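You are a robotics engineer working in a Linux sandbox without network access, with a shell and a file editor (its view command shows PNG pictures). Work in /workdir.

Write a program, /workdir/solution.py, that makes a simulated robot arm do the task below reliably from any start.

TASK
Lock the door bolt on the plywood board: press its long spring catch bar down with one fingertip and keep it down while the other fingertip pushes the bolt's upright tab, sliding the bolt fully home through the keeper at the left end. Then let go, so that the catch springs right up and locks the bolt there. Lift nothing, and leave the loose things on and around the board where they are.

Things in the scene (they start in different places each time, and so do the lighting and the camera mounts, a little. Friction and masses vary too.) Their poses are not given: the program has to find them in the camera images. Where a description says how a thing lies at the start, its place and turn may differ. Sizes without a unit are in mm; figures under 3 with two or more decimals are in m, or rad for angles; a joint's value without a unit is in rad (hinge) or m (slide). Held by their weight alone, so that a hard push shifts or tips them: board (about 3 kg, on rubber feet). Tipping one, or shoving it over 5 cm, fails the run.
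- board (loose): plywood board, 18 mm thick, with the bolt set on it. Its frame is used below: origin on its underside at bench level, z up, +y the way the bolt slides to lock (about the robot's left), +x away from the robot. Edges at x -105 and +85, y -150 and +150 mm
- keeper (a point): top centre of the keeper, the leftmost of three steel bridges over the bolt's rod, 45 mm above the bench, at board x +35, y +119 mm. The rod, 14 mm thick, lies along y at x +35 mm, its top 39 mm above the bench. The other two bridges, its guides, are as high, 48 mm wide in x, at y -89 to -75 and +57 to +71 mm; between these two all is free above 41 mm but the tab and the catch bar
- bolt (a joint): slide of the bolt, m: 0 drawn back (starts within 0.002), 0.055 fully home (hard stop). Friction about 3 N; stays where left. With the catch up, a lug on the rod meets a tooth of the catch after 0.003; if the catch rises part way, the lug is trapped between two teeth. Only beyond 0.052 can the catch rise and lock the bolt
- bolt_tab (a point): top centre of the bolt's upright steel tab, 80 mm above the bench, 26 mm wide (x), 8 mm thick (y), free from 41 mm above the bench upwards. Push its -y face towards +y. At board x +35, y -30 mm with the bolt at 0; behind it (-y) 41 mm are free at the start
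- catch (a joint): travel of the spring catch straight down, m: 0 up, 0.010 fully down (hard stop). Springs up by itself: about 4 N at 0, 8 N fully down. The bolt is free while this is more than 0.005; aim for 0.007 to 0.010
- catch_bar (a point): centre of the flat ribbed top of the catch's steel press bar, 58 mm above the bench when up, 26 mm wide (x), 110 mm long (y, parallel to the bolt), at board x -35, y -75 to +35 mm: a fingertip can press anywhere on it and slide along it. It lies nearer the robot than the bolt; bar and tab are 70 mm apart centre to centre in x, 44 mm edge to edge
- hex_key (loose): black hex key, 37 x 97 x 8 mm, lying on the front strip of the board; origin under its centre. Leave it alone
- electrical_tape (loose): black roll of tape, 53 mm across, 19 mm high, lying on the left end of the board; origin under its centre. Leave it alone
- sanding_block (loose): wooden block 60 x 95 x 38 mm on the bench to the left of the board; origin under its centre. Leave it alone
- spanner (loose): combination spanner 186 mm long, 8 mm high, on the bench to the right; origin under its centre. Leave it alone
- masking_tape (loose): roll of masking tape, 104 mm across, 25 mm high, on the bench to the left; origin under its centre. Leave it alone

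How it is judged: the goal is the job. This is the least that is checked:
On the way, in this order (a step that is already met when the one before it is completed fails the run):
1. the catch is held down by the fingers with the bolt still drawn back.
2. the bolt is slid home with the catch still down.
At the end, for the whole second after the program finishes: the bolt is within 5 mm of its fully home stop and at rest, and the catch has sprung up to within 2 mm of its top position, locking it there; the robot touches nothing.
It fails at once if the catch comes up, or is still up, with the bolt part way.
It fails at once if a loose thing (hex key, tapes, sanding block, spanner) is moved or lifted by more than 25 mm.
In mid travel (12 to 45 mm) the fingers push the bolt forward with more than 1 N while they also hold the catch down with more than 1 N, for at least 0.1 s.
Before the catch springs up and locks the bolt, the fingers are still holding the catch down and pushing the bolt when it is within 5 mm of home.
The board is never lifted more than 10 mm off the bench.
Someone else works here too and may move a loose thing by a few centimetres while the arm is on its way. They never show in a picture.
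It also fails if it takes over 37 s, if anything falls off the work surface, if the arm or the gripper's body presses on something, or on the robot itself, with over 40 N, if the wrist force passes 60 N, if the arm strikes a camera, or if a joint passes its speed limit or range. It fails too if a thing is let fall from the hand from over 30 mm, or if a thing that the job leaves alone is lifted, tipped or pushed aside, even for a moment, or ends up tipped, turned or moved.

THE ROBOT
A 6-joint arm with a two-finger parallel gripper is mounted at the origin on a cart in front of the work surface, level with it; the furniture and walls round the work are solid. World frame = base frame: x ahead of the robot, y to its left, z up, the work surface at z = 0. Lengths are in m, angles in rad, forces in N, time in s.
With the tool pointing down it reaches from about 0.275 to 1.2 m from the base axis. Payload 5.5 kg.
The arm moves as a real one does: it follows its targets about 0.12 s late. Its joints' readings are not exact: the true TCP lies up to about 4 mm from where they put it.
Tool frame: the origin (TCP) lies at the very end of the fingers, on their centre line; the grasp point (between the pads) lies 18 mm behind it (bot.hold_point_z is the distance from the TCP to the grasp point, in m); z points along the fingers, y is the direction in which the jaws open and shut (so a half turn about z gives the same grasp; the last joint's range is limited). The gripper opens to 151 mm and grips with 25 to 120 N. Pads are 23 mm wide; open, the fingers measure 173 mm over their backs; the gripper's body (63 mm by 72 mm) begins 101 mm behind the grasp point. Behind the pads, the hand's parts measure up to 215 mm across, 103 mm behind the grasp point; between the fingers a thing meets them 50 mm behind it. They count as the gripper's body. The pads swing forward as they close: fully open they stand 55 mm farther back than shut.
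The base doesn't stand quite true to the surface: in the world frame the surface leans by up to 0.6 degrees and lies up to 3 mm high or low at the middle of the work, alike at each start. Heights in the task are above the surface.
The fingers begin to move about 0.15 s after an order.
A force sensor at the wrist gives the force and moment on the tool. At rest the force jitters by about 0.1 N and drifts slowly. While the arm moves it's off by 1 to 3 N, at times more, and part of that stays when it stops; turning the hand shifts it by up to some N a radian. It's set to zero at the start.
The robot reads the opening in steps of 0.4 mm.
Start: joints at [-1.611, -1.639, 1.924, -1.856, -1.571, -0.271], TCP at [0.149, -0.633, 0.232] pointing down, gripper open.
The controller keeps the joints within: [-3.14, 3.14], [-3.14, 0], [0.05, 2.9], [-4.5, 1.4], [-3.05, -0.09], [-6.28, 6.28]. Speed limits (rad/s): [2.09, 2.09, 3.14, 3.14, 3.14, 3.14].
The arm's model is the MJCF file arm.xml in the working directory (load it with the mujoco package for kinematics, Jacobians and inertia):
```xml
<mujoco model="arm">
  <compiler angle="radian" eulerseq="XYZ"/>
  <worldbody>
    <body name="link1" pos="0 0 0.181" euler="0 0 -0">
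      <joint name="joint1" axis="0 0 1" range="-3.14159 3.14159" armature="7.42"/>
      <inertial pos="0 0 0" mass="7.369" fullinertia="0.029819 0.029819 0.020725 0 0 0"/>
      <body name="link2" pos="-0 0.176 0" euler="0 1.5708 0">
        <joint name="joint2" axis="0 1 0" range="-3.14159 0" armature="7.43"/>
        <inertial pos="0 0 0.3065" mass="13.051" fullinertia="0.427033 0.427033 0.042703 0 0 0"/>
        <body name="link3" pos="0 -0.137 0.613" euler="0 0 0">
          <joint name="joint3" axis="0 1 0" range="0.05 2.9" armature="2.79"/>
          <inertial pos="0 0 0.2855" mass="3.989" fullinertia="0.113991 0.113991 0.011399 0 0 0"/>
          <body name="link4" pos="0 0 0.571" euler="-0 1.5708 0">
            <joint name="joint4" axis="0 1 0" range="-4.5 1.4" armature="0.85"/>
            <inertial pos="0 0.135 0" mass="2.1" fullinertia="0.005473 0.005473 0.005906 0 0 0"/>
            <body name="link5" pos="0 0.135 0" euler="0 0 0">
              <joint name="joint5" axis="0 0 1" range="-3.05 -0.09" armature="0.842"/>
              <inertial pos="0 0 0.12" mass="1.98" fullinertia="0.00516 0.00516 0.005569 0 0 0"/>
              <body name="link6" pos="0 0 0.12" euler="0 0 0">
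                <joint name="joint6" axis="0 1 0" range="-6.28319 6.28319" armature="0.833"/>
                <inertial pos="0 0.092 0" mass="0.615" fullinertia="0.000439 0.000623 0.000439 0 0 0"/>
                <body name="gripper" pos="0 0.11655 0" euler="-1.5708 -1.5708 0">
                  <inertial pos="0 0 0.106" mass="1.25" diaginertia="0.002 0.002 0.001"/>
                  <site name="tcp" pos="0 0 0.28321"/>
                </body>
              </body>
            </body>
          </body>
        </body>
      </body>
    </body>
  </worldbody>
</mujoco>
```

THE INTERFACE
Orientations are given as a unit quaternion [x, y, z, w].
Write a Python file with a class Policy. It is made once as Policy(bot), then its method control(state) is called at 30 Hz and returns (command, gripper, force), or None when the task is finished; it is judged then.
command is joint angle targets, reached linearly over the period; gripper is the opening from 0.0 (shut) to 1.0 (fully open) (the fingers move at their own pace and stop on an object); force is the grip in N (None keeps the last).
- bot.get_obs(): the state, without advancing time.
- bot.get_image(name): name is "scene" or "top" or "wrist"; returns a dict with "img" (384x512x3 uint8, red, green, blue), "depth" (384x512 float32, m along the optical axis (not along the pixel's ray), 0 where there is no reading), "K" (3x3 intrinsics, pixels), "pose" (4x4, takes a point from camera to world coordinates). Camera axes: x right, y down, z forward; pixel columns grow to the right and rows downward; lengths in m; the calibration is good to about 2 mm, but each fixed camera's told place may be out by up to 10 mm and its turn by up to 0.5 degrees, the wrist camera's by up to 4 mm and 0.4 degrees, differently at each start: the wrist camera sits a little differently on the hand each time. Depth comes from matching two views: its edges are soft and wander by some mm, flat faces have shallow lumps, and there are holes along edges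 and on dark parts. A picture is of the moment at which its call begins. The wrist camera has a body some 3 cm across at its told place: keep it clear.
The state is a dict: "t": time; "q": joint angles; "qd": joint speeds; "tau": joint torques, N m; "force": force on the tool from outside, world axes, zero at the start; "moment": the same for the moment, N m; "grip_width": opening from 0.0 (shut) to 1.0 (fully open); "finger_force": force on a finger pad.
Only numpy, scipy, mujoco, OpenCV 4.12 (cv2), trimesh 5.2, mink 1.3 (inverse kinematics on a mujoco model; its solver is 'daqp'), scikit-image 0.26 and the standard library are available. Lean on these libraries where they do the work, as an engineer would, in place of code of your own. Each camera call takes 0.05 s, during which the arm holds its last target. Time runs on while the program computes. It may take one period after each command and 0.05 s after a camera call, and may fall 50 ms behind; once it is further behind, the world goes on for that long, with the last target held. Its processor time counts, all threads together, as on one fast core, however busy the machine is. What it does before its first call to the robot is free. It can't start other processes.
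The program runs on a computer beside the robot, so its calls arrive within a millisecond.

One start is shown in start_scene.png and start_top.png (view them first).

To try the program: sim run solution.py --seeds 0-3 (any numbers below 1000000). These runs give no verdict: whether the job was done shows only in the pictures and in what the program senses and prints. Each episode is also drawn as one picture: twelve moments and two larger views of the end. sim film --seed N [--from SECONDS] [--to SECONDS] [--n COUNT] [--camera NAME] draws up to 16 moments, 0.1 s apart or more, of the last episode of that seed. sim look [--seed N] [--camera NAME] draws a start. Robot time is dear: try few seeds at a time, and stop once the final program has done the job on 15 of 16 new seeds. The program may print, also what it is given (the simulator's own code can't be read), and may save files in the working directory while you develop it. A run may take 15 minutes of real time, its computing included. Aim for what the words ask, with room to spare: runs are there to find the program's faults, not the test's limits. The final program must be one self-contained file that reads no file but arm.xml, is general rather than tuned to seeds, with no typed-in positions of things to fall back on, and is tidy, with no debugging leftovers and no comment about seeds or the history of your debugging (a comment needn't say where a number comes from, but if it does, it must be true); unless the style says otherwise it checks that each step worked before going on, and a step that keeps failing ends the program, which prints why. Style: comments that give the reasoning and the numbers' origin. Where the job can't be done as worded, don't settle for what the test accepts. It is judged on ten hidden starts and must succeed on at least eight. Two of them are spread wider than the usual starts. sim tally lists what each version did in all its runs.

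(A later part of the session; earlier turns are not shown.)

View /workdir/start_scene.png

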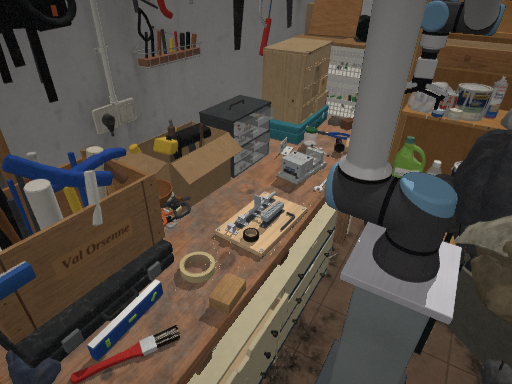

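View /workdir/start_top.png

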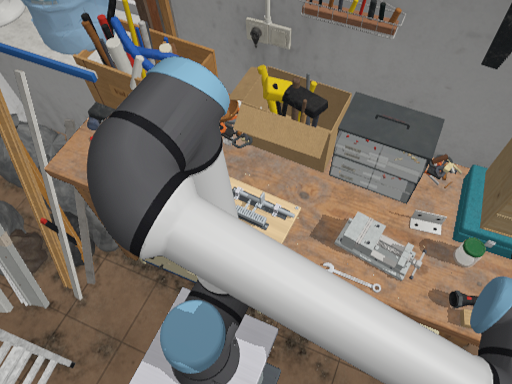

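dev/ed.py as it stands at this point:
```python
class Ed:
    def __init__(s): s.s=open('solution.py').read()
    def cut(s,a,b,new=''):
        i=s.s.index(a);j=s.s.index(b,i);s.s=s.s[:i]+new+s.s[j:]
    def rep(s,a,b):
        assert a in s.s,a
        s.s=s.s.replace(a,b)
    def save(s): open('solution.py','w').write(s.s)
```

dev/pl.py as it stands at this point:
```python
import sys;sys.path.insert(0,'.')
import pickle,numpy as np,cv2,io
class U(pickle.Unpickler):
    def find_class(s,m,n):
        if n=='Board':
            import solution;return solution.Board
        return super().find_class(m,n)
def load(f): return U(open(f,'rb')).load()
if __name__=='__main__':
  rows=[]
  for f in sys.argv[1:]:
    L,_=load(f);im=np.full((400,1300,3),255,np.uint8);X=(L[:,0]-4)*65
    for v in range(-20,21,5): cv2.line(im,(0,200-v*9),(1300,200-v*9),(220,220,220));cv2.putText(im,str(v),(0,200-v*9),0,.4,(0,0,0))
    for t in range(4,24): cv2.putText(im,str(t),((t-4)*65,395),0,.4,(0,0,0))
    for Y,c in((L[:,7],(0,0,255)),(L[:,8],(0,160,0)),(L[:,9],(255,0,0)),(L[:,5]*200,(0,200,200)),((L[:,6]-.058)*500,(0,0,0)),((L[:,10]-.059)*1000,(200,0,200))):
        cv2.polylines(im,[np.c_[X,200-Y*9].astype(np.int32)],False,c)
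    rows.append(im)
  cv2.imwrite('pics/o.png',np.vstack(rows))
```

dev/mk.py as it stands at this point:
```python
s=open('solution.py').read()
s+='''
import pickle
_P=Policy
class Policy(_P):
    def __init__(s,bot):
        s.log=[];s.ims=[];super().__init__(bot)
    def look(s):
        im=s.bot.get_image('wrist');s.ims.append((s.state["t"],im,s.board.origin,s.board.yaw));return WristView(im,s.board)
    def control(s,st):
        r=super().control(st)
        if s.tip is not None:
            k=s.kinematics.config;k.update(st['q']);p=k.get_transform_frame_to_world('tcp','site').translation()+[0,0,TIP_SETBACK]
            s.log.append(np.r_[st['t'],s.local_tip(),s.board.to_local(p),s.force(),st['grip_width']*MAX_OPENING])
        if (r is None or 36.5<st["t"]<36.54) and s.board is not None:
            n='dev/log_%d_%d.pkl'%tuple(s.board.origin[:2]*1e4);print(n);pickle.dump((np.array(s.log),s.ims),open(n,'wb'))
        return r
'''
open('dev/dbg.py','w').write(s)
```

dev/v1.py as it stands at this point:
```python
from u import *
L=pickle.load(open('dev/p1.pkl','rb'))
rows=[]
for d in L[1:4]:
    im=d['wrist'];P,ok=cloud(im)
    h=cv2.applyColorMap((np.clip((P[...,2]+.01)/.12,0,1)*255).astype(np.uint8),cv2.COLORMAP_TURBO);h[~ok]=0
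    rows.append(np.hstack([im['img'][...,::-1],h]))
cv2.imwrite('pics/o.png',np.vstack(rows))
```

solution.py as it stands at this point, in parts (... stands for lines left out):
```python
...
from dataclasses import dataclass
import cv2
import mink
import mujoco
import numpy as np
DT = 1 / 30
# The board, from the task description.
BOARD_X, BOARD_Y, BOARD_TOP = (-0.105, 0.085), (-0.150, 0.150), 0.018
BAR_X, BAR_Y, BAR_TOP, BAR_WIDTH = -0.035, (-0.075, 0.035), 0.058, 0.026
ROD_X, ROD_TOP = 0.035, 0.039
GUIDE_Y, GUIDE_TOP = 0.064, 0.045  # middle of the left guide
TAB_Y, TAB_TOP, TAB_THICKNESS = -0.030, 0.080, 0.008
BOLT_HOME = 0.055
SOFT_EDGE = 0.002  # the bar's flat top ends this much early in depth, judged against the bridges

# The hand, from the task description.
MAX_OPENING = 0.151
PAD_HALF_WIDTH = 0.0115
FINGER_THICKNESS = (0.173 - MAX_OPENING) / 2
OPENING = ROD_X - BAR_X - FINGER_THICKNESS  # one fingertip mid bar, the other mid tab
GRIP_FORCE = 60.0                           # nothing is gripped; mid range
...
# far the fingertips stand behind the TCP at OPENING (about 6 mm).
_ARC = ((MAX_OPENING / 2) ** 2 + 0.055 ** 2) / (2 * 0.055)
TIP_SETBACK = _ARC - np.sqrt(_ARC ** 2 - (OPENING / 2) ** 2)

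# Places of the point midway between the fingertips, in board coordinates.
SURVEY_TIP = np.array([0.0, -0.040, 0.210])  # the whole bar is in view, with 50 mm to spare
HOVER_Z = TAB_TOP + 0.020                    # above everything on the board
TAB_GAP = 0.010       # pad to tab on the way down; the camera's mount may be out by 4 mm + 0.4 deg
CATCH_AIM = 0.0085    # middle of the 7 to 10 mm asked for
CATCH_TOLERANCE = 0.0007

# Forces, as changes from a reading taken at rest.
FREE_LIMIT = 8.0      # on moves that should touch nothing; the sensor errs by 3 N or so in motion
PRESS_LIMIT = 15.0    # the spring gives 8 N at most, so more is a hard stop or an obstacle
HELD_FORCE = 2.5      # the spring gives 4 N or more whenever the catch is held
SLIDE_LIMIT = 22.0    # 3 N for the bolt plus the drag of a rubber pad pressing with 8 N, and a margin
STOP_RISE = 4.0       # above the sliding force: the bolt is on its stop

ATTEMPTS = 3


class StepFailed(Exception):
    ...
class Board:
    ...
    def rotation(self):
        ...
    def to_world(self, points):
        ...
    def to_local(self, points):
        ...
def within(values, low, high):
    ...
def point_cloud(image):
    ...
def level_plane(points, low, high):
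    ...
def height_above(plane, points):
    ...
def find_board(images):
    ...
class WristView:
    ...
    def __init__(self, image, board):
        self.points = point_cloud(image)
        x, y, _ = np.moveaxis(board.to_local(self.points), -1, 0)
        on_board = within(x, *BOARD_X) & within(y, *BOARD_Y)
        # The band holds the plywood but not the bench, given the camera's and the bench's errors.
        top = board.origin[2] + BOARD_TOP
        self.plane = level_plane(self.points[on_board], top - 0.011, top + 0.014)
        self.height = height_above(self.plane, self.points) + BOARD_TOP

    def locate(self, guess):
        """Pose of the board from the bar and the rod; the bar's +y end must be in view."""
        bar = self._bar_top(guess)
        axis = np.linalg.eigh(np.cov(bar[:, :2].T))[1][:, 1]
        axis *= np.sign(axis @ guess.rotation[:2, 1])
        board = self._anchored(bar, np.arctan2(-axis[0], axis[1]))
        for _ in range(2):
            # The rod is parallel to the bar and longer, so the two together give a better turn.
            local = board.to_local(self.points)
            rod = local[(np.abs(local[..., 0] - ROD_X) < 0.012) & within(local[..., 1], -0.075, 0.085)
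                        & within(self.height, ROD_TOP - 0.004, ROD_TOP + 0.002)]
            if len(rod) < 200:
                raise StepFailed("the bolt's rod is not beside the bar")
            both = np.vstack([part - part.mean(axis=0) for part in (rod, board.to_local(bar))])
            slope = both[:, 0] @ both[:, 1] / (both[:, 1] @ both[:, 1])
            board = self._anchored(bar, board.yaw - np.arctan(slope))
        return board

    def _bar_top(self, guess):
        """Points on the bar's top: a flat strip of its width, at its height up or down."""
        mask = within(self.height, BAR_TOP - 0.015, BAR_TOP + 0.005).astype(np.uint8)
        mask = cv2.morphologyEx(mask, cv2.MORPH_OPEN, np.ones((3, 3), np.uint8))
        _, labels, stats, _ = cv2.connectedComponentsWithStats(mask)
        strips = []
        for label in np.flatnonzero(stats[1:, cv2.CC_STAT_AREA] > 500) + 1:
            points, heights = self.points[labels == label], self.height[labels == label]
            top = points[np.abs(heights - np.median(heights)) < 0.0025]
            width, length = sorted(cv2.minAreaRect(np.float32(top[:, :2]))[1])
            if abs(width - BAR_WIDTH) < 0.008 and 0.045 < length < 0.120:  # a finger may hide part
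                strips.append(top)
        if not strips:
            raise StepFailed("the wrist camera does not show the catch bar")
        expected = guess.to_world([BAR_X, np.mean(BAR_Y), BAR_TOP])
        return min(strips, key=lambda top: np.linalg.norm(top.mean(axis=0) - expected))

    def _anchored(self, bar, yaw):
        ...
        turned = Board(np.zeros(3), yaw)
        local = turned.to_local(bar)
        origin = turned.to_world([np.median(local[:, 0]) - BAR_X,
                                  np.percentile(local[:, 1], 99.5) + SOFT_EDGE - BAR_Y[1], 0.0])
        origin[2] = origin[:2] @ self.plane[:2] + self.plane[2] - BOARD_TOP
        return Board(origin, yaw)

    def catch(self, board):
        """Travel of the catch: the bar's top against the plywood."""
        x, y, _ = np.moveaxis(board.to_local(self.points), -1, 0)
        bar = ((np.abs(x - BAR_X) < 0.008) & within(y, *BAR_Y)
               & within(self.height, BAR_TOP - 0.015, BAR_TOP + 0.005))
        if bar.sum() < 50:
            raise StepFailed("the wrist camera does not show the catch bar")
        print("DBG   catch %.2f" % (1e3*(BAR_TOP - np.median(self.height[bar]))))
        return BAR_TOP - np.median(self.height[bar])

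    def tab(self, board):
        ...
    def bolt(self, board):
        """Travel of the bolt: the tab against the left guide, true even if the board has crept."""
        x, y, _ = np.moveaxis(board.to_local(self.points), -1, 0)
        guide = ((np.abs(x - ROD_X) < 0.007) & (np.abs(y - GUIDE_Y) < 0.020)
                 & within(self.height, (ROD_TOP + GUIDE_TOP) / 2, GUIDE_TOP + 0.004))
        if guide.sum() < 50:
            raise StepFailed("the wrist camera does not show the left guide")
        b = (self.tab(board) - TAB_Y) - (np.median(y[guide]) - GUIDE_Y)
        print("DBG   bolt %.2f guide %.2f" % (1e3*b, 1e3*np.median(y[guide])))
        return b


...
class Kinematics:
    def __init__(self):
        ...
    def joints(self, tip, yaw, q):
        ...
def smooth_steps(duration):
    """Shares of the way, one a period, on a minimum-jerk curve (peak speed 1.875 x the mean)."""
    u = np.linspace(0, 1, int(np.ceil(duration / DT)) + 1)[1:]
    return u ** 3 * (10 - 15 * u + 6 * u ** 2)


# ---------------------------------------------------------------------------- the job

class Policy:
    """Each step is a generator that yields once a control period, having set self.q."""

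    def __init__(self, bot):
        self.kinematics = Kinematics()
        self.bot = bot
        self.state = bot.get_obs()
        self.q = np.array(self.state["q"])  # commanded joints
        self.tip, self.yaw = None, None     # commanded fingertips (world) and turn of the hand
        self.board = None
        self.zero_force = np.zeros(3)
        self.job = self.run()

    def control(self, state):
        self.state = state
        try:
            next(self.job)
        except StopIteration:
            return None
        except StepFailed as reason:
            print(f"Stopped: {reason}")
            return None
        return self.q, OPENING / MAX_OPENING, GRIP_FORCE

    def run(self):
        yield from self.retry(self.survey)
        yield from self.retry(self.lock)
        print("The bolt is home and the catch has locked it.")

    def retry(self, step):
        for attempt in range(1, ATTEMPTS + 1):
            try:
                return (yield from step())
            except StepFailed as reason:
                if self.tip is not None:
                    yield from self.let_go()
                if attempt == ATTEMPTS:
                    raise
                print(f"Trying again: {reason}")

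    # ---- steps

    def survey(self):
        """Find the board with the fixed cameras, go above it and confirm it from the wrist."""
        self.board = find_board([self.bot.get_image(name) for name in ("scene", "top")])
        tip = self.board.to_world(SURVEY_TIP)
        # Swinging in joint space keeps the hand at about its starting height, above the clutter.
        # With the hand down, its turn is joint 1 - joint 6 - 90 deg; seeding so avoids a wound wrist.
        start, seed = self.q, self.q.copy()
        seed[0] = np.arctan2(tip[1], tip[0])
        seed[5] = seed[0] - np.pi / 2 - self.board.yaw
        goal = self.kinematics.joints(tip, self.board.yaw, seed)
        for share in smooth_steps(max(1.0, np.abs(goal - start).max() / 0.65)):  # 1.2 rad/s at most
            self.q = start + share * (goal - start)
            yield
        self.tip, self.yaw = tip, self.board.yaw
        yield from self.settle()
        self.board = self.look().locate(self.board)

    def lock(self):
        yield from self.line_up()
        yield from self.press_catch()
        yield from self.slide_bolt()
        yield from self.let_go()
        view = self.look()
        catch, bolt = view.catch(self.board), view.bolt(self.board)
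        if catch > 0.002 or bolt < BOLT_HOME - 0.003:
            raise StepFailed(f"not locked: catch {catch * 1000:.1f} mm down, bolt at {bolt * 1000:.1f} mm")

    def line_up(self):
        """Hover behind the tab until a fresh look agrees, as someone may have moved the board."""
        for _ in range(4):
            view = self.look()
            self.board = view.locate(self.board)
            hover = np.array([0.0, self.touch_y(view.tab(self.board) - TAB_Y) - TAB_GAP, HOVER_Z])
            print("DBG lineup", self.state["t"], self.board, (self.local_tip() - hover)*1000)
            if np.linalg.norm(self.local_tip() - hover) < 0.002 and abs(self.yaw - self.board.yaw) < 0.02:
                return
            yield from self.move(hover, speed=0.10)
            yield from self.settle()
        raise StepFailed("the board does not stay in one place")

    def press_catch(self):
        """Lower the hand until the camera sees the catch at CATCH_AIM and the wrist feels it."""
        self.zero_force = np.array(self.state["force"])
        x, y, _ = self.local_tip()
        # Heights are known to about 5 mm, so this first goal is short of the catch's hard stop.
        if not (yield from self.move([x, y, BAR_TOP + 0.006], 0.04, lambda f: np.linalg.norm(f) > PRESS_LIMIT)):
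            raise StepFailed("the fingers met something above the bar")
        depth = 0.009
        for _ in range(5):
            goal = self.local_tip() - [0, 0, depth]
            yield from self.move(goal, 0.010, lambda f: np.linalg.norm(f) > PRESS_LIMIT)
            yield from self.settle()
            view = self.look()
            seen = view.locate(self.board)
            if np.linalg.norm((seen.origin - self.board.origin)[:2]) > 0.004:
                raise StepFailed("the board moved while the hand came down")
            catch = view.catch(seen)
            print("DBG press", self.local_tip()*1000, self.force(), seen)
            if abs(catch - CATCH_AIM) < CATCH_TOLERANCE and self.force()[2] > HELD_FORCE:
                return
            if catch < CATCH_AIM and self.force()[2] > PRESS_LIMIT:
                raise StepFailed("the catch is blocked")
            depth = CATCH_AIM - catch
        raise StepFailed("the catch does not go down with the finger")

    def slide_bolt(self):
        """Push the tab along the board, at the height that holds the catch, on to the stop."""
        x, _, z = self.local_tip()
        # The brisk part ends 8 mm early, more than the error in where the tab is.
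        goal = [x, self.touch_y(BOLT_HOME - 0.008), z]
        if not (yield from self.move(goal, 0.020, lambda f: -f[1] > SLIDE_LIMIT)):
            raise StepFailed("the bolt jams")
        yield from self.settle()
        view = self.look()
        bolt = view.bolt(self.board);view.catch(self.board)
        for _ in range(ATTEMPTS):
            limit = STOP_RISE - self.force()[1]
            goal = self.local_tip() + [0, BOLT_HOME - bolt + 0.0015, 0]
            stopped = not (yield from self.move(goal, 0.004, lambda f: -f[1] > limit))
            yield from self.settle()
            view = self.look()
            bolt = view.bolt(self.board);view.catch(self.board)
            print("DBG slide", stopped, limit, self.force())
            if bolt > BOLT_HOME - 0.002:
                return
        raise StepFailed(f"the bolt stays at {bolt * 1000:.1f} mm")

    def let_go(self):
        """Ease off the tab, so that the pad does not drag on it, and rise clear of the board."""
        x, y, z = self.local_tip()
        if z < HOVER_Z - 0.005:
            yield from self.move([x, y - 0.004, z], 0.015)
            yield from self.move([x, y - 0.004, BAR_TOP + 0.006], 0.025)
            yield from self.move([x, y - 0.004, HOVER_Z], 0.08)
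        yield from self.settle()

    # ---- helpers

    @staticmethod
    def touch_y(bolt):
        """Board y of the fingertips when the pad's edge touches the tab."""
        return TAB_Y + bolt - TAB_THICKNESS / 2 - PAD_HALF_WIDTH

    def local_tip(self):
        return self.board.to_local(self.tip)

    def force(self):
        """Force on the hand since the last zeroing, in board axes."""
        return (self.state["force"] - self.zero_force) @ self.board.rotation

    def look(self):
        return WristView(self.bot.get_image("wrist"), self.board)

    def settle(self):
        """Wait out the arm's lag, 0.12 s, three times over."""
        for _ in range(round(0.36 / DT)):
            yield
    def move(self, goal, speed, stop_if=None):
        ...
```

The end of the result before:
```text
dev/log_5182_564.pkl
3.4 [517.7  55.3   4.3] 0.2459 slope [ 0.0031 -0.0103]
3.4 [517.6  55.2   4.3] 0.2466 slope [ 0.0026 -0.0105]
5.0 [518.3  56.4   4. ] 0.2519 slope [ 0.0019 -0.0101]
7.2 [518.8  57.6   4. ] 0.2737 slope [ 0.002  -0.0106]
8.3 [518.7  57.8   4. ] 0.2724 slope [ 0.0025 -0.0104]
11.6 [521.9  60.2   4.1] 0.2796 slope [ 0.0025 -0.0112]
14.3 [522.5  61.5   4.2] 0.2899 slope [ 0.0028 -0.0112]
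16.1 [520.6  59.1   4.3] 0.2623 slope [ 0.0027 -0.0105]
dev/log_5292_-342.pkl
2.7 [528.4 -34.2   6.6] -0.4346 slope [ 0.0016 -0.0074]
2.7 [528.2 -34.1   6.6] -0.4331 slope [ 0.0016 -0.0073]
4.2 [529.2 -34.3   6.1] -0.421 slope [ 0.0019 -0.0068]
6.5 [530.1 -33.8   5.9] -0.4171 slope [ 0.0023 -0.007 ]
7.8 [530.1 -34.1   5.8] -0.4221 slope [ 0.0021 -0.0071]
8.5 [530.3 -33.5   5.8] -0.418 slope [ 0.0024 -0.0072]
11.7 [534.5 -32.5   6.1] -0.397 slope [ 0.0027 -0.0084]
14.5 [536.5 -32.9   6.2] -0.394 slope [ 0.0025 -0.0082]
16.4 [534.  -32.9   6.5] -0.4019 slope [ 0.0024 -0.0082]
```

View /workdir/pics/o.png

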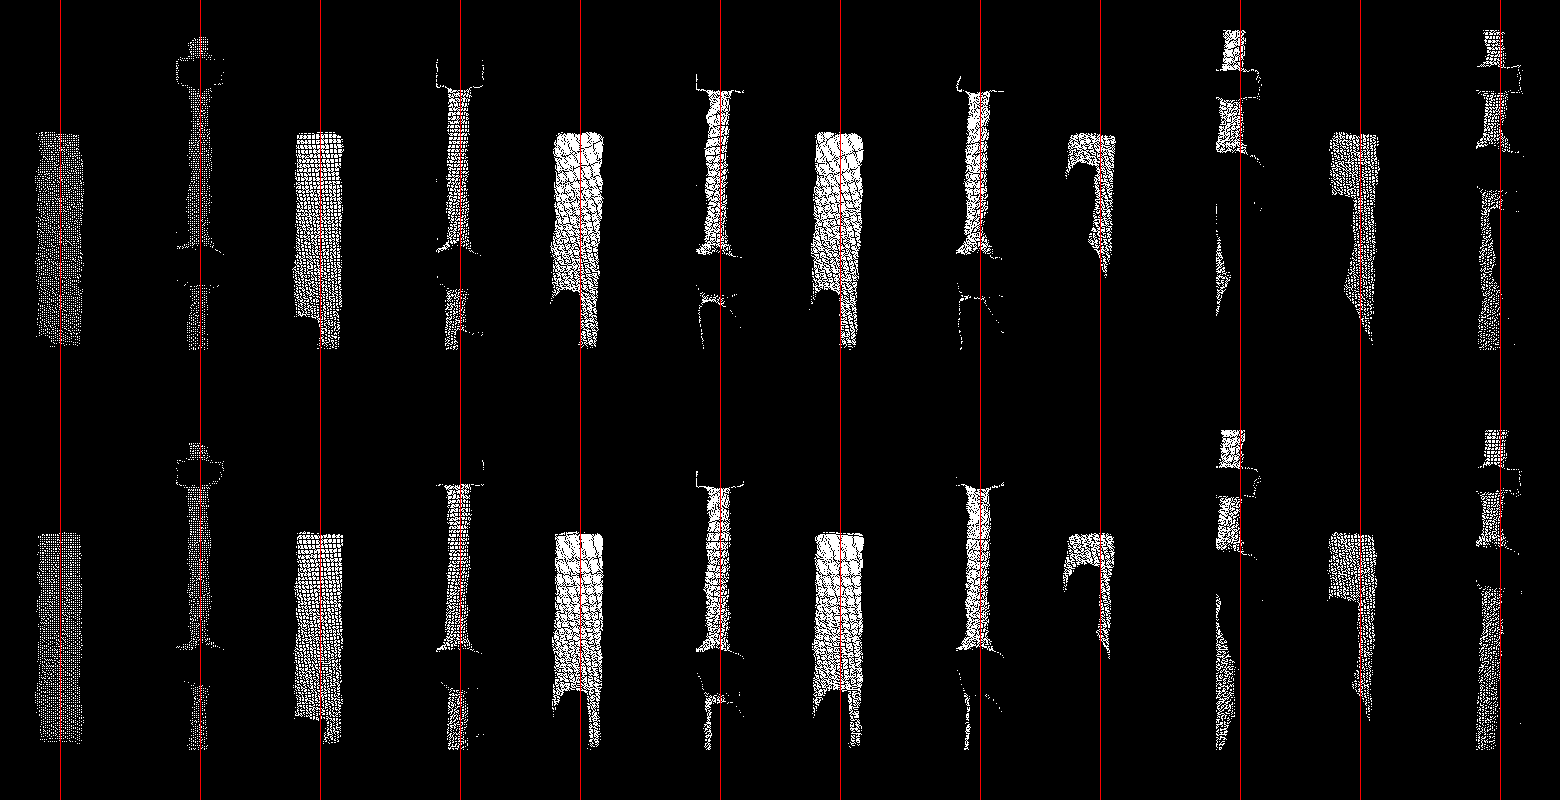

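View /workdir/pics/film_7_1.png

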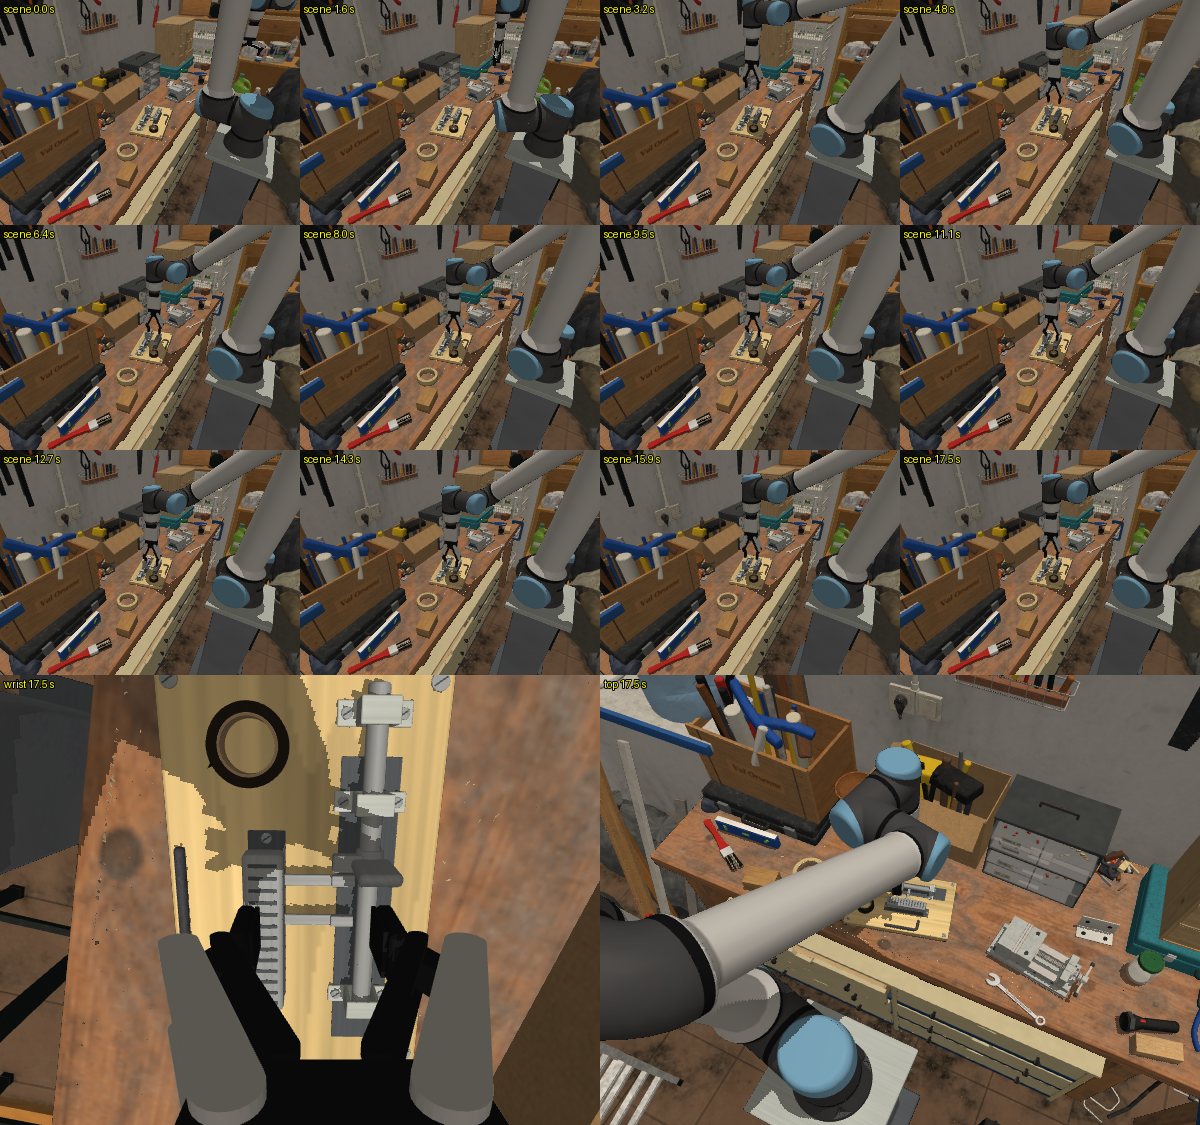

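```bash
cd /workdir; PYTHONPATH=dev python - <<'E'
from ed import Ed
import re
e=Ed()
e.rep('''        print("DBG   bolt %.2f guide %.2f" % (1e3*b, 1e3*np.median(y[guide])))
        return b
''','')
e.rep("        b = (self.tab(board)","        return (self.tab(board)")
e.s=re.sub(r' *print\("DBG.*\n','',e.s)
e.rep("        self.height = height_above(self.plane, self.points) + BOARD_TOP\n",'''        self.height = height_above(self.plane, self.points) + BOARD_TOP
        # The fingertips reach up to the picture's middle row; what they half hide would skew a fit.
        self.clear = np.indices(self.height.shape)[0] < image["K"][1, 2] - 10
''')
e.rep('''            rod = local[(np.abs(local[..., 0] - ROD_X) < 0.012) & within(local[..., 1], -0.075, 0.085)
                        & within(self.height, ROD_TOP - 0.004, ROD_TOP + 0.002)]''','''            rod = local[self.clear & (np.abs(local[..., 0] - ROD_X) < 0.012)
                        & within(local[..., 1], -0.075, 0.057)  # between the guides
                        & within(self.height, ROD_TOP - 0.004, ROD_TOP + 0.002)]''')
e.rep('''        mask = within(self.height, BAR_TOP - 0.015, BAR_TOP + 0.005).astype(np.uint8)
''','''        mask = (self.clear & within(self.height, *BAR_HEIGHTS)).astype(np.uint8)
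''')
e.rep('''        bar = ((np.abs(x - BAR_X) < 0.008) & within(y, *BAR_Y)
               & within(self.height, BAR_TOP - 0.015, BAR_TOP + 0.005))''','''        bar = (np.abs(x - BAR_X) < 0.008) & within(y, *BAR_Y) & within(self.height, *BAR_HEIGHTS)''')
e.rep("SOFT_EDGE = 0.002  # the bar's flat top ends this much early in depth, judged against the bridges\n",'''
# The board, as the depth pictures show it.
BAR_HEIGHTS = (BAR_TOP - 0.015, BAR_TOP + 0.005)  # its 10 mm of travel and 5 mm either way
SOFT_EDGE = 0.002  # the bar's flat top seems to end this much early, measured against the bridges
''')
e.rep("# a finger may hide part","# part may be out of view")
e.rep("    def catch(self, board):",'''    def slope(self, board):
        """Rise of the plywood per unit of board y."""
        return self.plane[:2] @ board.rotation[:2, 1]

    def catch(self, board):''')
e.cut("FREE_LIMIT","PRESS_LIMIT")
e.cut("SLIDE_LIMIT =","\nATTEMPTS",'''SLIDE_LIMIT = 20.0    # about twice the measured sliding force (3 N bolt + 7 N drag of the pad)
STOP_RISE = 3.0       # above the sliding force; small, as the board was seen to slip at about 17 N
''')
e.cut("    def run(self)","    def survey",'''    def run(self):
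        for attempt in range(1, ATTEMPTS + 1):
            # Until the bolt has moved, it is harmless to back off and begin again.
            try:
                yield from self.survey()
                yield from self.line_up()
                yield from self.press_catch()
                break
            except StepFailed as reason:
                if self.tip is not None:
                    x, y, _ = self.local_tip()
                    yield from self.move([x, y, SURVEY_TIP[2]], 0.15)
                yield from self.settle()
                if attempt == ATTEMPTS:
                    raise
                print(f"Trying again: {reason}")
        yield from self.slide_bolt()
        yield from self.let_go()

    # ---- steps

''')
e.rep('''        self.board = self.look().locate(self.board)
''','')
e.rep("Find the board with the fixed cameras, go above it and confirm it from the wrist.","Find the board with the fixed cameras and swing the hand above it.")
e.cut("    def lock(self)","    def line_up")
e.cut("    def press_catch","    # ---- helpers",'''    def press_catch(self):
        """Lower the hand until the camera sees the catch at CATCH_AIM and the wrist feels it."""
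        def blocked(force):
            return np.linalg.norm(force) > PRESS_LIMIT

        self.zero_force = np.array(self.state["force"])
        _, y, _ = self.local_tip()
        # Heights are known to about 5 mm: briskly to 6 mm above the bar, then gently to 3 mm
        # below its top, which is still short of the catch's hard stop.
        if not (yield from self.move([0.0, y, BAR_TOP + 0.006], 0.03, blocked)):
            raise StepFailed("the fingers met something above the bar")
        depth = 0.009
        for _ in range(5):
            yield from self.move(self.local_tip() - [0, 0, depth], 0.010, blocked)
            yield from self.settle()
            view = self.look()
            seen = view.locate(self.board)
            if np.linalg.norm((seen.origin - self.board.origin)[:2]) > 0.004:
                raise StepFailed("the board moved while the hand came down")
            catch = view.catch(seen)
            if abs(catch - CATCH_AIM) < CATCH_TOLERANCE and self.force()[2] > HELD_FORCE:
                return
            depth = CATCH_AIM - catch
            if depth > 0 and blocked(self.force()):
                raise StepFailed("the catch is blocked")
            if self.local_tip()[2] - depth < ROD_TOP + 0.002:
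                raise StepFailed("the finger has missed the bar")
        raise StepFailed("the catch does not follow the finger")

    def slide_bolt(self):
        """Push the tab on to the stop, the other fingertip sliding along the bar to hold it down.

        If this fails the hand stays put: letting the catch up would trap the bolt part way.
        """
        # The brisk part follows the lean of the board and ends 8 mm early, which is more than
        # the error in where the tab is.
        stroke = self.touch_y(BOLT_HOME - 0.008) - self.local_tip()[1]
        goal = self.local_tip() + [0, stroke, stroke * self.look().slope(self.board)]
        if not (yield from self.move(goal, 0.020, lambda force: -force[1] > SLIDE_LIMIT)):
            raise StepFailed("the bolt jams")
        yield from self.settle()
        view = self.look()
        catch, bolt = view.catch(self.board), view.bolt(self.board)
        for _ in range(ATTEMPTS):
            # Creep, so that little force builds up in the 0.12 s the arm takes to stop. Aiming
            # 1.5 mm past home covers the reading's error, and is the most the board can be shoved.
            limit = STOP_RISE - self.force()[1]
            goal = self.local_tip() + [0, BOLT_HOME - bolt + 0.0015, catch - CATCH_AIM]
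            yield from self.move(goal, 0.004, lambda force: -force[1] > limit)
            yield from self.settle()
            view = self.look()
            catch, bolt = view.catch(self.board), view.bolt(self.board)
            if bolt > BOLT_HOME - 0.0015:  # the catch can lock within 3 mm of home
                print(f"Bolt slid to {bolt * 1000:.1f} mm, catch held {catch * 1000:.1f} mm down.")
                return
        raise StepFailed(f"the bolt stays at {bolt * 1000:.1f} mm")

    def let_go(self):
        """Ease off the tab so that the pad does not drag on it, rise, and check the lock."""
        x, y, z = self.local_tip() - [0, 0.004, 0]
        yield from self.move([x, y, z], 0.015)
        yield from self.move([x, y, BAR_TOP + 0.006], 0.025)
        yield from self.move([x, y, HOVER_Z], 0.08)
        yield from self.settle()
        view = self.look()
        catch, bolt = view.catch(self.board), view.bolt(self.board)
        reading = f"bolt at {bolt * 1000:.1f} mm, catch {catch * 1000:.1f} mm from the top"
        if catch > 0.002 or bolt < BOLT_HOME - 0.003:
            raise StepFailed(f"not locked: {reading}")
        print(f"Locked: {reading}.")

''')
e.save()
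E
cat > dev/sum.py <<'E'
import sys,glob,os;sys.path.insert(0,'.')
from pl import load
from solution import *
for f in sorted(glob.glob('dev/log_*'),key=os.path.getmtime):
    L,ims=load(f);print(f)
    for t,im,o,yaw in ims:
        b=Board(o,yaw);v=WristView(im,b);s='%5.1f'%t
        r=L[np.argmin(abs(L[:,0]-t))];s+=' tip %s F %s'%(np.round(r[1:4]*1e3,1),np.round(r[7:10],1))
        try:
            s+=' catch %.1f tab %.1f'%(v.catch(b)*1e3,v.tab(b)*1e3)
            if r[2]<-.03 or r[3]>.15: c=v.locate(b);s+=' %s %.3f'%(np.round(c.origin*1000,1),c.yaw)
            else: s+=' bolt %.1f'%(v.bolt(b)*1e3)
        except StepFailed as e: s+=' '+str(e)
        print(s)
E
python dev/sum.py; rm dev/log_*; python dev/mk.py; sim run dev/dbg.py --seeds 2-5; python dev/sum.py;python dev/pl.py dev/log_*
```

View /workdir/pics/o.png

```text
dev/log_5292_-342.pkl
  2.7 tip [  5.9 -41.2 203.4] F [-0.2 -2.4 -0.1] catch 0.6 tab -27.3 [528.4 -34.2   6.6] -0.435
  2.7 tip [  5.9 -41.2 203.4] F [-0.2 -2.4 -0.1] catch 0.3 tab -28.0 [528.3 -34.3   6.6] -0.435
  4.2 tip [ -1.6 -53.8 100.5] F [0. 0. 0.] catch 0.2 tab -27.9 [528.7 -34.6   6.1] -0.435
  6.5 tip [ -1.6 -53.8  55. ] F [ 0.5  0.1 -0.6] catch 0.1 tab -28.9 [529.3 -34.1   5.9] -0.437
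  7.8 tip [ -1.6 -53.8  46.6] F [-2.1 -0.7  6.6] catch 7.6 tab -28.8 [529.4 -34.3   5.8] -0.438
  8.5 tip [ -1.6 -53.8  45.7] F [-2.1 -0.8  6.9] catch 8.4 tab -29.0 [529.5 -33.9   5.8] -0.437
 11.7 tip [-1.6  1.5 45.7] F [  2.7 -11.3   5.5] catch 7.9 tab 14.9 bolt 44.5
 14.5 tip [-1.6 12.6 45.7] F [  1.9 -15.1   7.4] catch 7.7 tab 25.5 bolt 54.9
 16.4 tip [ -1.6   8.7 100. ] F [ 0.2 -0.4 -0.5] catch 0.1 tab 25.3 bolt 54.5
dev/log_5182_564.pkl
  3.4 tip [  6.3 -29.2 205.7] F [-0.3  1.6 -0.1] catch 0.3 tab -38.7 [517.8  55.1   4.3] 0.241
  3.4 tip [  6.3 -29.2 205.7] F [-0.3  1.6 -0.1] catch 0.1 tab -28.4 [517.6  54.9   4.3] 0.238
  5.0 tip [ -1.2 -54.8 100.2] F [0. 0. 0.] catch -0.0 tab -27.8 [517.9  55.9   4. ] 0.239
  7.2 tip [ -1.2 -54.8  55. ] F [-1.7  0.8  4.4] catch 1.3 tab -29.4 [518.1  56.5   4. ] 0.242
  8.3 tip [ -1.2 -54.8  47.8] F [-2.7  0.9  7.3] catch 8.2 tab -29.1 [518.1  56.5   4. ] 0.240
 11.6 tip [-1.2  1.5 47.8] F [  2.2 -10.4   4.5] catch 7.1 tab 15.5 bolt 45.7
 14.3 tip [-1.2 11.9 47.8] F [  2.4 -14.5   2.9] catch 7.0 tab 25.1 bolt 55.7
 16.1 tip [ -1.2   7.9 100. ] F [-0.4  0.2 -0.3] catch 0.1 tab 23.9 bolt 54.6
seed 2: ran (17.43 s, 0.17 s of it while the program computed)
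  peaks (forces smoothed over 0.04 s; joint_speed as a share of its limit): {'wrist_N': 22.35, 'joint_speed': 0.49}
  printed:
    Bolt slid to 54.2 mm, catch held 8.2 mm down.
    Locked: bolt at 54.7 mm, catch -0.1 mm from the top.
    dev/log_5361_-55.pkl
seed 3: ran (17.2 s, 0.17 s of it while the program computed)
  peaks (forces smoothed over 0.04 s; joint_speed as a share of its limit): {'wrist_N': 21.7, 'joint_speed': 0.5}
  printed:
    Bolt slid to 54.7 mm, catch held 8.1 mm down.
    Locked: bolt at 54.9 mm, catch -0.1 mm from the top.
    dev/log_5485_600.pkl
seed 4: ran (16.57 s, 0.17 s of it while the program computed)
  peaks (forces smoothed over 0.04 s; joint_speed as a share of its limit): {'wrist_N': 20.75, 'joint_speed': 0.57}
  printed:
    Bolt slid to 55.1 mm, catch held 8.3 mm down.
    Locked: bolt at 55.1 mm, catch 0.1 mm from the top.
    dev/log_4864_1685.pkl
seed 5: ran (15.86 s, 0.16 s of it while the program computed)
  peaks (forces smoothed over 0.04 s; joint_speed as a share of its limit): {'wrist_N': 23.6, 'joint_speed': 0.57}
  printed:
    Bolt slid to 55.2 mm, catch held 8.4 mm down.
    Locked: bolt at 54.5 mm, catch 0.1 mm from the top.
    dev/log_5204_508.pkl
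seed 2 drawn, picture: /workdir/pics/film_11_2.png
seed 3 drawn, picture: /workdir/pics/film_11_3.png
seed 4 drawn, picture: /workdir/pics/film_11_4.png
seed 5 drawn, picture: /workdir/pics/film_11_5.png
4 run
dev/log_5361_-55.pkl
  2.8 tip [  6.5 -34.8 208.4] F [-0.4  0.1 -0.1] catch 0.3 tab -37.2 [536.1  -5.9   1.6] -0.315
  4.4 tip [  0.3 -55.7  99.5] F [0. 0. 0.] catch -0.1 tab -29.4 [536.1  -5.6   2. ] -0.320
  6.9 tip [  0.  -55.7  55. ] F [-2.7 -0.4  4.8] catch 3.1 tab -29.5 [536.2  -5.3   2.2] -0.318
  7.9 tip [  0.  -55.7  49.6] F [-3.4 -0.8  6.9] catch 8.4 tab -29.7 [536.2  -5.4   2.2] -0.319
  7.9 tip [  0.  -55.7  49.6] F [-3.4 -0.8  6.9] catch 8.4 tab -29.4 [536.2  -5.5   2.2] -0.322
 11.2 tip [ 0.   1.5 49.2] F [ -2.3 -11.2   9.7] catch 8.2 tab 12.9 bolt 42.2
 14.3 tip [ 0. 14. 49.] F [ -3.3 -18.3  11.8] catch 8.2 tab 24.8 bolt 54.2
 16.1 tip [  0.  10. 100.] F [-0.7  0.3 -0.2] catch -0.1 tab 24.9 bolt 54.7
dev/log_5204_508.pkl
  2.6 tip [  7.8 -39.  207.8] F [ 0.7 -1.   0.5] catch 0.4 tab -30.0 [520.1  49.8   2.2] -0.421
  4.1 tip [ 1.000e-01 -5.530e+01  1.002e+02] F [0. 0. 0.] catch 0.1 tab -27.9 [520.4  50.9   2. ] -0.420
  6.7 tip [ -0.  -55.3  55. ] F [-2.3 -0.5  5.1] catch 3.0 tab -28.9 [520.3  50.3   1.8] -0.429
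  7.7 tip [ -0.  -55.3  49.5] F [-3.1 -1.2  7.2] catch 8.3 tab -29.2 [520.4  50.4   1.8] -0.428
  7.7 tip [ -0.  -55.3  49.5] F [-3.1 -1.2  7.2] catch 8.3 tab -28.7 [520.4  50.3   1.8] -0.426
 11.0 tip [ 0.   1.5 49.2] F [ -1.5 -10.5  10.5] catch 8.3 tab 19.8 bolt 49.7
 12.7 tip [ 0.   7.5 49. ] F [ -3.  -18.7  14.1] catch 8.4 tab 25.2 bolt 55.2
 14.5 tip [  0.    3.5 100. ] F [ 0.1  0.2 -0.4] catch 0.1 tab 24.4 bolt 54.5
dev/log_5485_600.pkl
  3.0 tip [  4.6 -42.  206. ] F [-0.7 -0.8 -0.3] catch 0.2 tab -25.4 [547.9  59.8   3.9] -0.066
  4.5 tip [ -0.4 -53.3  99.8] F [0. 0. 0.] catch -0.2 tab -26.6 [548.5  60.1   4.1] -0.070
  7.0 tip [  0.  -53.3  55. ] F [-1.9  0.1  4.7] catch 1.0 tab -27.8 [548.7  61.1   4.2] -0.073
  8.2 tip [  0.  -53.3  47.5] F [-2.7 -0.2  7.4] catch 8.3 tab -27.7 [548.8  61.    4.2] -0.074
  8.2 tip [  0.  -53.3  47.5] F [-2.7 -0.2  7.4] catch 8.3 tab -28.2 [548.8  61.    4.2] -0.073
 11.4 tip [ 0.   1.5 46.9] F [ -1.3 -10.4  10.1] catch 8.0 tab 16.5 bolt 45.4
 13.9 tip [-0.  11.3 46.5] F [ -2.3 -18.2  11.7] catch 8.1 tab 25.7 bolt 54.7
 15.8 tip [ -0.    7.3 100. ] F [0.5 0.1 0.3] catch -0.1 tab 25.2 bolt 54.9
dev/log_4864_1685.pkl
  3.0 tip [  1.7 -44.4 210.5] F [1.  0.9 0.2] catch 0.1 tab -22.8 [486.3 166.9  -0.5] -0.073
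  4.5 tip [  0.3 -54.5 100.1] F [0. 0. 0.] catch 0.0 tab -27.0 [486.4 168.6  -0.6] -0.079
  7.1 tip [  0.  -54.5  55. ] F [-2.1 -0.9  6.1] catch 4.8 tab -28.5 [486.7 169.   -0.6] -0.076
  7.9 tip [ -0.  -54.5  51.3] F [-2.9 -0.7  6.9] catch 8.4 tab -28.3 [486.7 169.1  -0.6] -0.075
  7.9 tip [ -0.  -54.5  51.3] F [-2.9 -0.7  6.9] catch 8.4 tab -28.5 [486.8 169.1  -0.6] -0.075
 11.2 tip [-0.   1.5 50.8] F [ -0.9 -10.3  10.5] catch 8.2 tab 17.9 bolt 47.3
 13.5 tip [ 0.  10.2 50.5] F [ -1.8 -16.1  12.9] catch 8.3 tab 26.0 bolt 55.1
 15.2 tip [  0.    6.2 100. ] F [-0.1 -0.  -0.3] catch 0.1 tab 25.4 bolt 55.1
```

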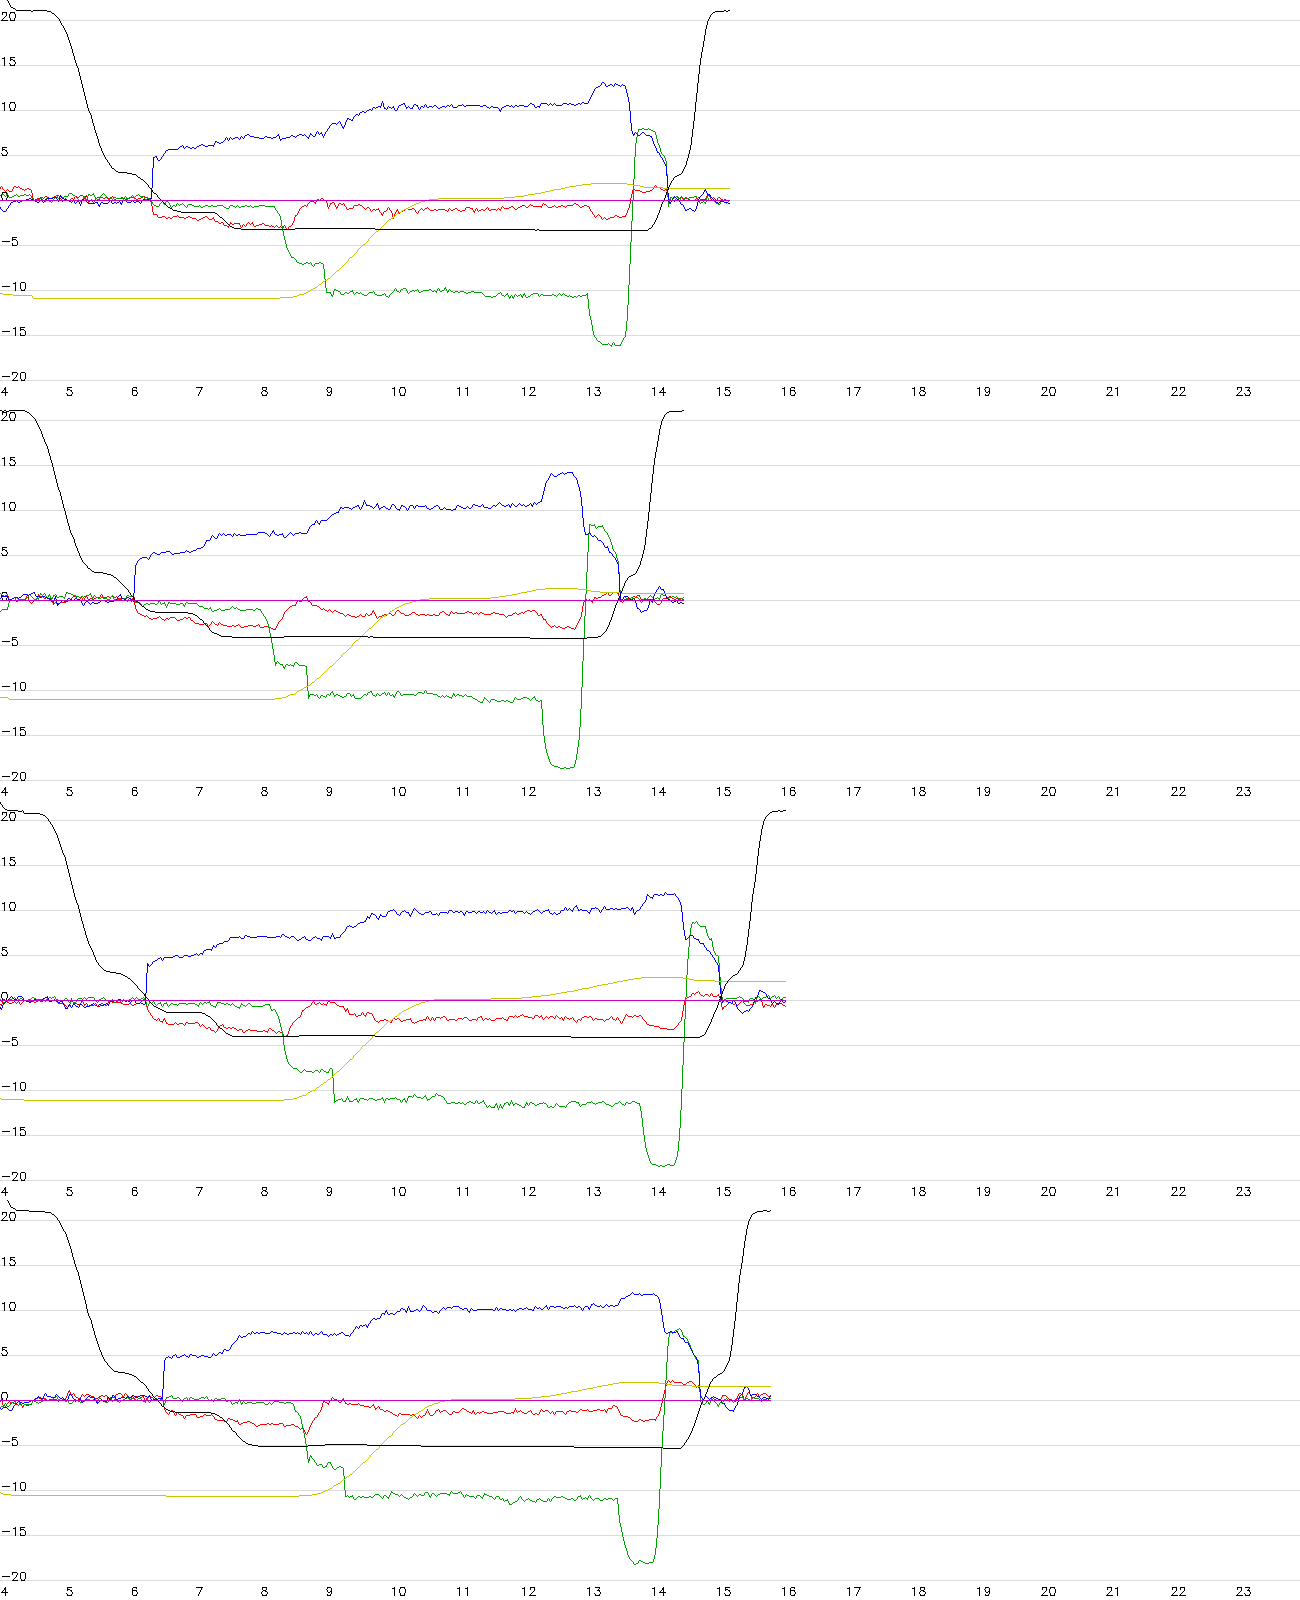

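```bash
cd /workdir; sed -i 's/^TAB_GAP = 0.010 /TAB_GAP = 0.011 /' solution.py
cat > dev/t4.py <<'E'
import sys,glob;sys.path.insert(0,'.')
from pl import load
from solution import *
import pickle
L=pickle.load(open('dev/p1.pkl','rb'));k=Kinematics()
P=point_cloud(L[0]['top']).reshape(-1,3)
for y0 in np.arange(-.25,.35,.1):
  s='y %.2f: '%y0
  for z0 in (.08,.12,.16,.2,.25,.3):
    m=within(P[:,1],y0,y0+.1)&within(P[:,2],z0,z0+.04)&within(P[:,0],.58,1)
    s+=' z%.2f:%s'%(z0,'%.3f'%np.percentile(P[m,0],2) if m.sum()>10 else '  -  ')
  print(s)
d=L[3];k.config.update(d['st']['q']);T=k.config.get_transform_frame_to_world('tcp','site').as_matrix()
Q=(point_cloud(d['wrist']).reshape(-1,3)-T[:3,3])@T[:3,:3]
for z in np.arange(-.15,-.02,.02):
    m=within(Q[:,2],z,z+.02)&(abs(Q[:,1])<.12)&(abs(Q[:,0])<.05)
    if m.sum()>10: print(round(z,2),np.percentile(abs(Q[m,1]),99).round(3))
E
python dev/t4.py
cat solution.py > dev/inj.py; cat >> dev/inj.py <<'E'

_P=Policy;_f=find_board;calls=[0]
def find_board(ims):
    b=_f(ims);calls[0]+=1
    if calls[0]==1:
        r=np.random.default_rng(int(abs(b.origin[1])*1e4));a=r.uniform(0,6.28)
        d=np.array([.045*np.cos(a),.045*np.sin(a),0]);print('coarse offset',d.round(3));b=Board(b.origin+d,b.yaw+.15)
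    return b
class Policy(_P):
    n=0
    def look(s):
        s.n+=1;im=s.bot.get_image('wrist')
        if s.n==1:
            im['pose']=im['pose'].copy();d=s.board.rotation@np.array([.015,.035,0])*(1 if s.board.yaw<-.1 else -1);im['pose'][:3,3]+=d;print('first look offset',d.round(3))
        return WristView(im,s.board)
    def press_catch(s):
        yield from super().press_catch()
        if calls[0]==1: raise StepFailed('injected')
E
sim run dev/inj.py --seeds 6-8
```

```text
y -0.25:  z0.08:0.705 z0.12:0.709 z0.16:0.695 z0.20:0.693 z0.25:0.726 z0.30:0.961
y -0.15:  z0.08:0.710 z0.12:0.674 z0.16:0.669 z0.20:0.698 z0.25:0.732 z0.30:0.963
y -0.05:  z0.08:0.707 z0.12:0.672 z0.16:0.669 z0.20:0.701 z0.25:0.767 z0.30:0.967
y 0.05:  z0.08:0.715 z0.12:0.669 z0.16:0.666 z0.20:0.708 z0.25:0.806 z0.30:0.960
y 0.15:  z0.08:0.714 z0.12:0.681 z0.16:0.678 z0.20:0.720 z0.25:0.827 z0.30:0.944
y 0.25:  z0.08:0.719 z0.12:0.720 z0.16:0.802 z0.20:0.845 z0.25:0.957 z0.30:0.944
-0.15 0.039
-0.13 0.047
-0.11 0.054
-0.09 0.061
-0.07 0.066
-0.05 0.07
-0.03 0.075
seed 6: ran (28.47 s, 0.33 s of it while the program computed)
  peaks (forces smoothed over 0.04 s; joint_speed as a share of its limit): {'wrist_N': 20.42, 'joint_speed': 0.38}
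  printed:
    coarse offset [ 0.01  -0.044  0.   ]
    first look offset [-0.017 -0.034 -0.   ]
    Trying again: injected
    Bolt slid to 55.4 mm, catch held 8.2 mm down.
    Locked: bolt at 54.7 mm, catch 0.2 mm from the top.
seed 7: ran (28.61 s, 0.29 s of it while the program computed)
  peaks (forces smoothed over 0.04 s; joint_speed as a share of its limit): {'wrist_N': 18.99, 'joint_speed': 0.38}
  printed:
    coarse offset [-0.002 -0.045  0.   ]
    first look offset [-0.01  -0.037 -0.   ]
    Trying again: injected
    Bolt slid to 55.4 mm, catch held 8.2 mm down.
    Locked: bolt at 55.5 mm, catch 0.4 mm from the top.
seed 8: ran (28.58 s, 0.33 s of it while the program computed)
  peaks (forces smoothed over 0.04 s; joint_speed as a share of its limit): {'wrist_N': 19.9, 'joint_speed': 0.58}
  printed:
    coarse offset [0.016 0.042 0.   ]
    first look offset [-0.017 -0.034 -0.   ]
    Trying again: injected
    Bolt slid to 54.4 mm, catch held 8.5 mm down.
    Locked: bolt at 55.3 mm, catch 0.3 mm from the top.
seed 6 drawn, picture: /workdir/pics/film_14_6.png
seed 7 drawn, picture: /workdir/pics/film_14_7.png
seed 8 drawn, picture: /workdir/pics/film_14_8.png
3 run
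```

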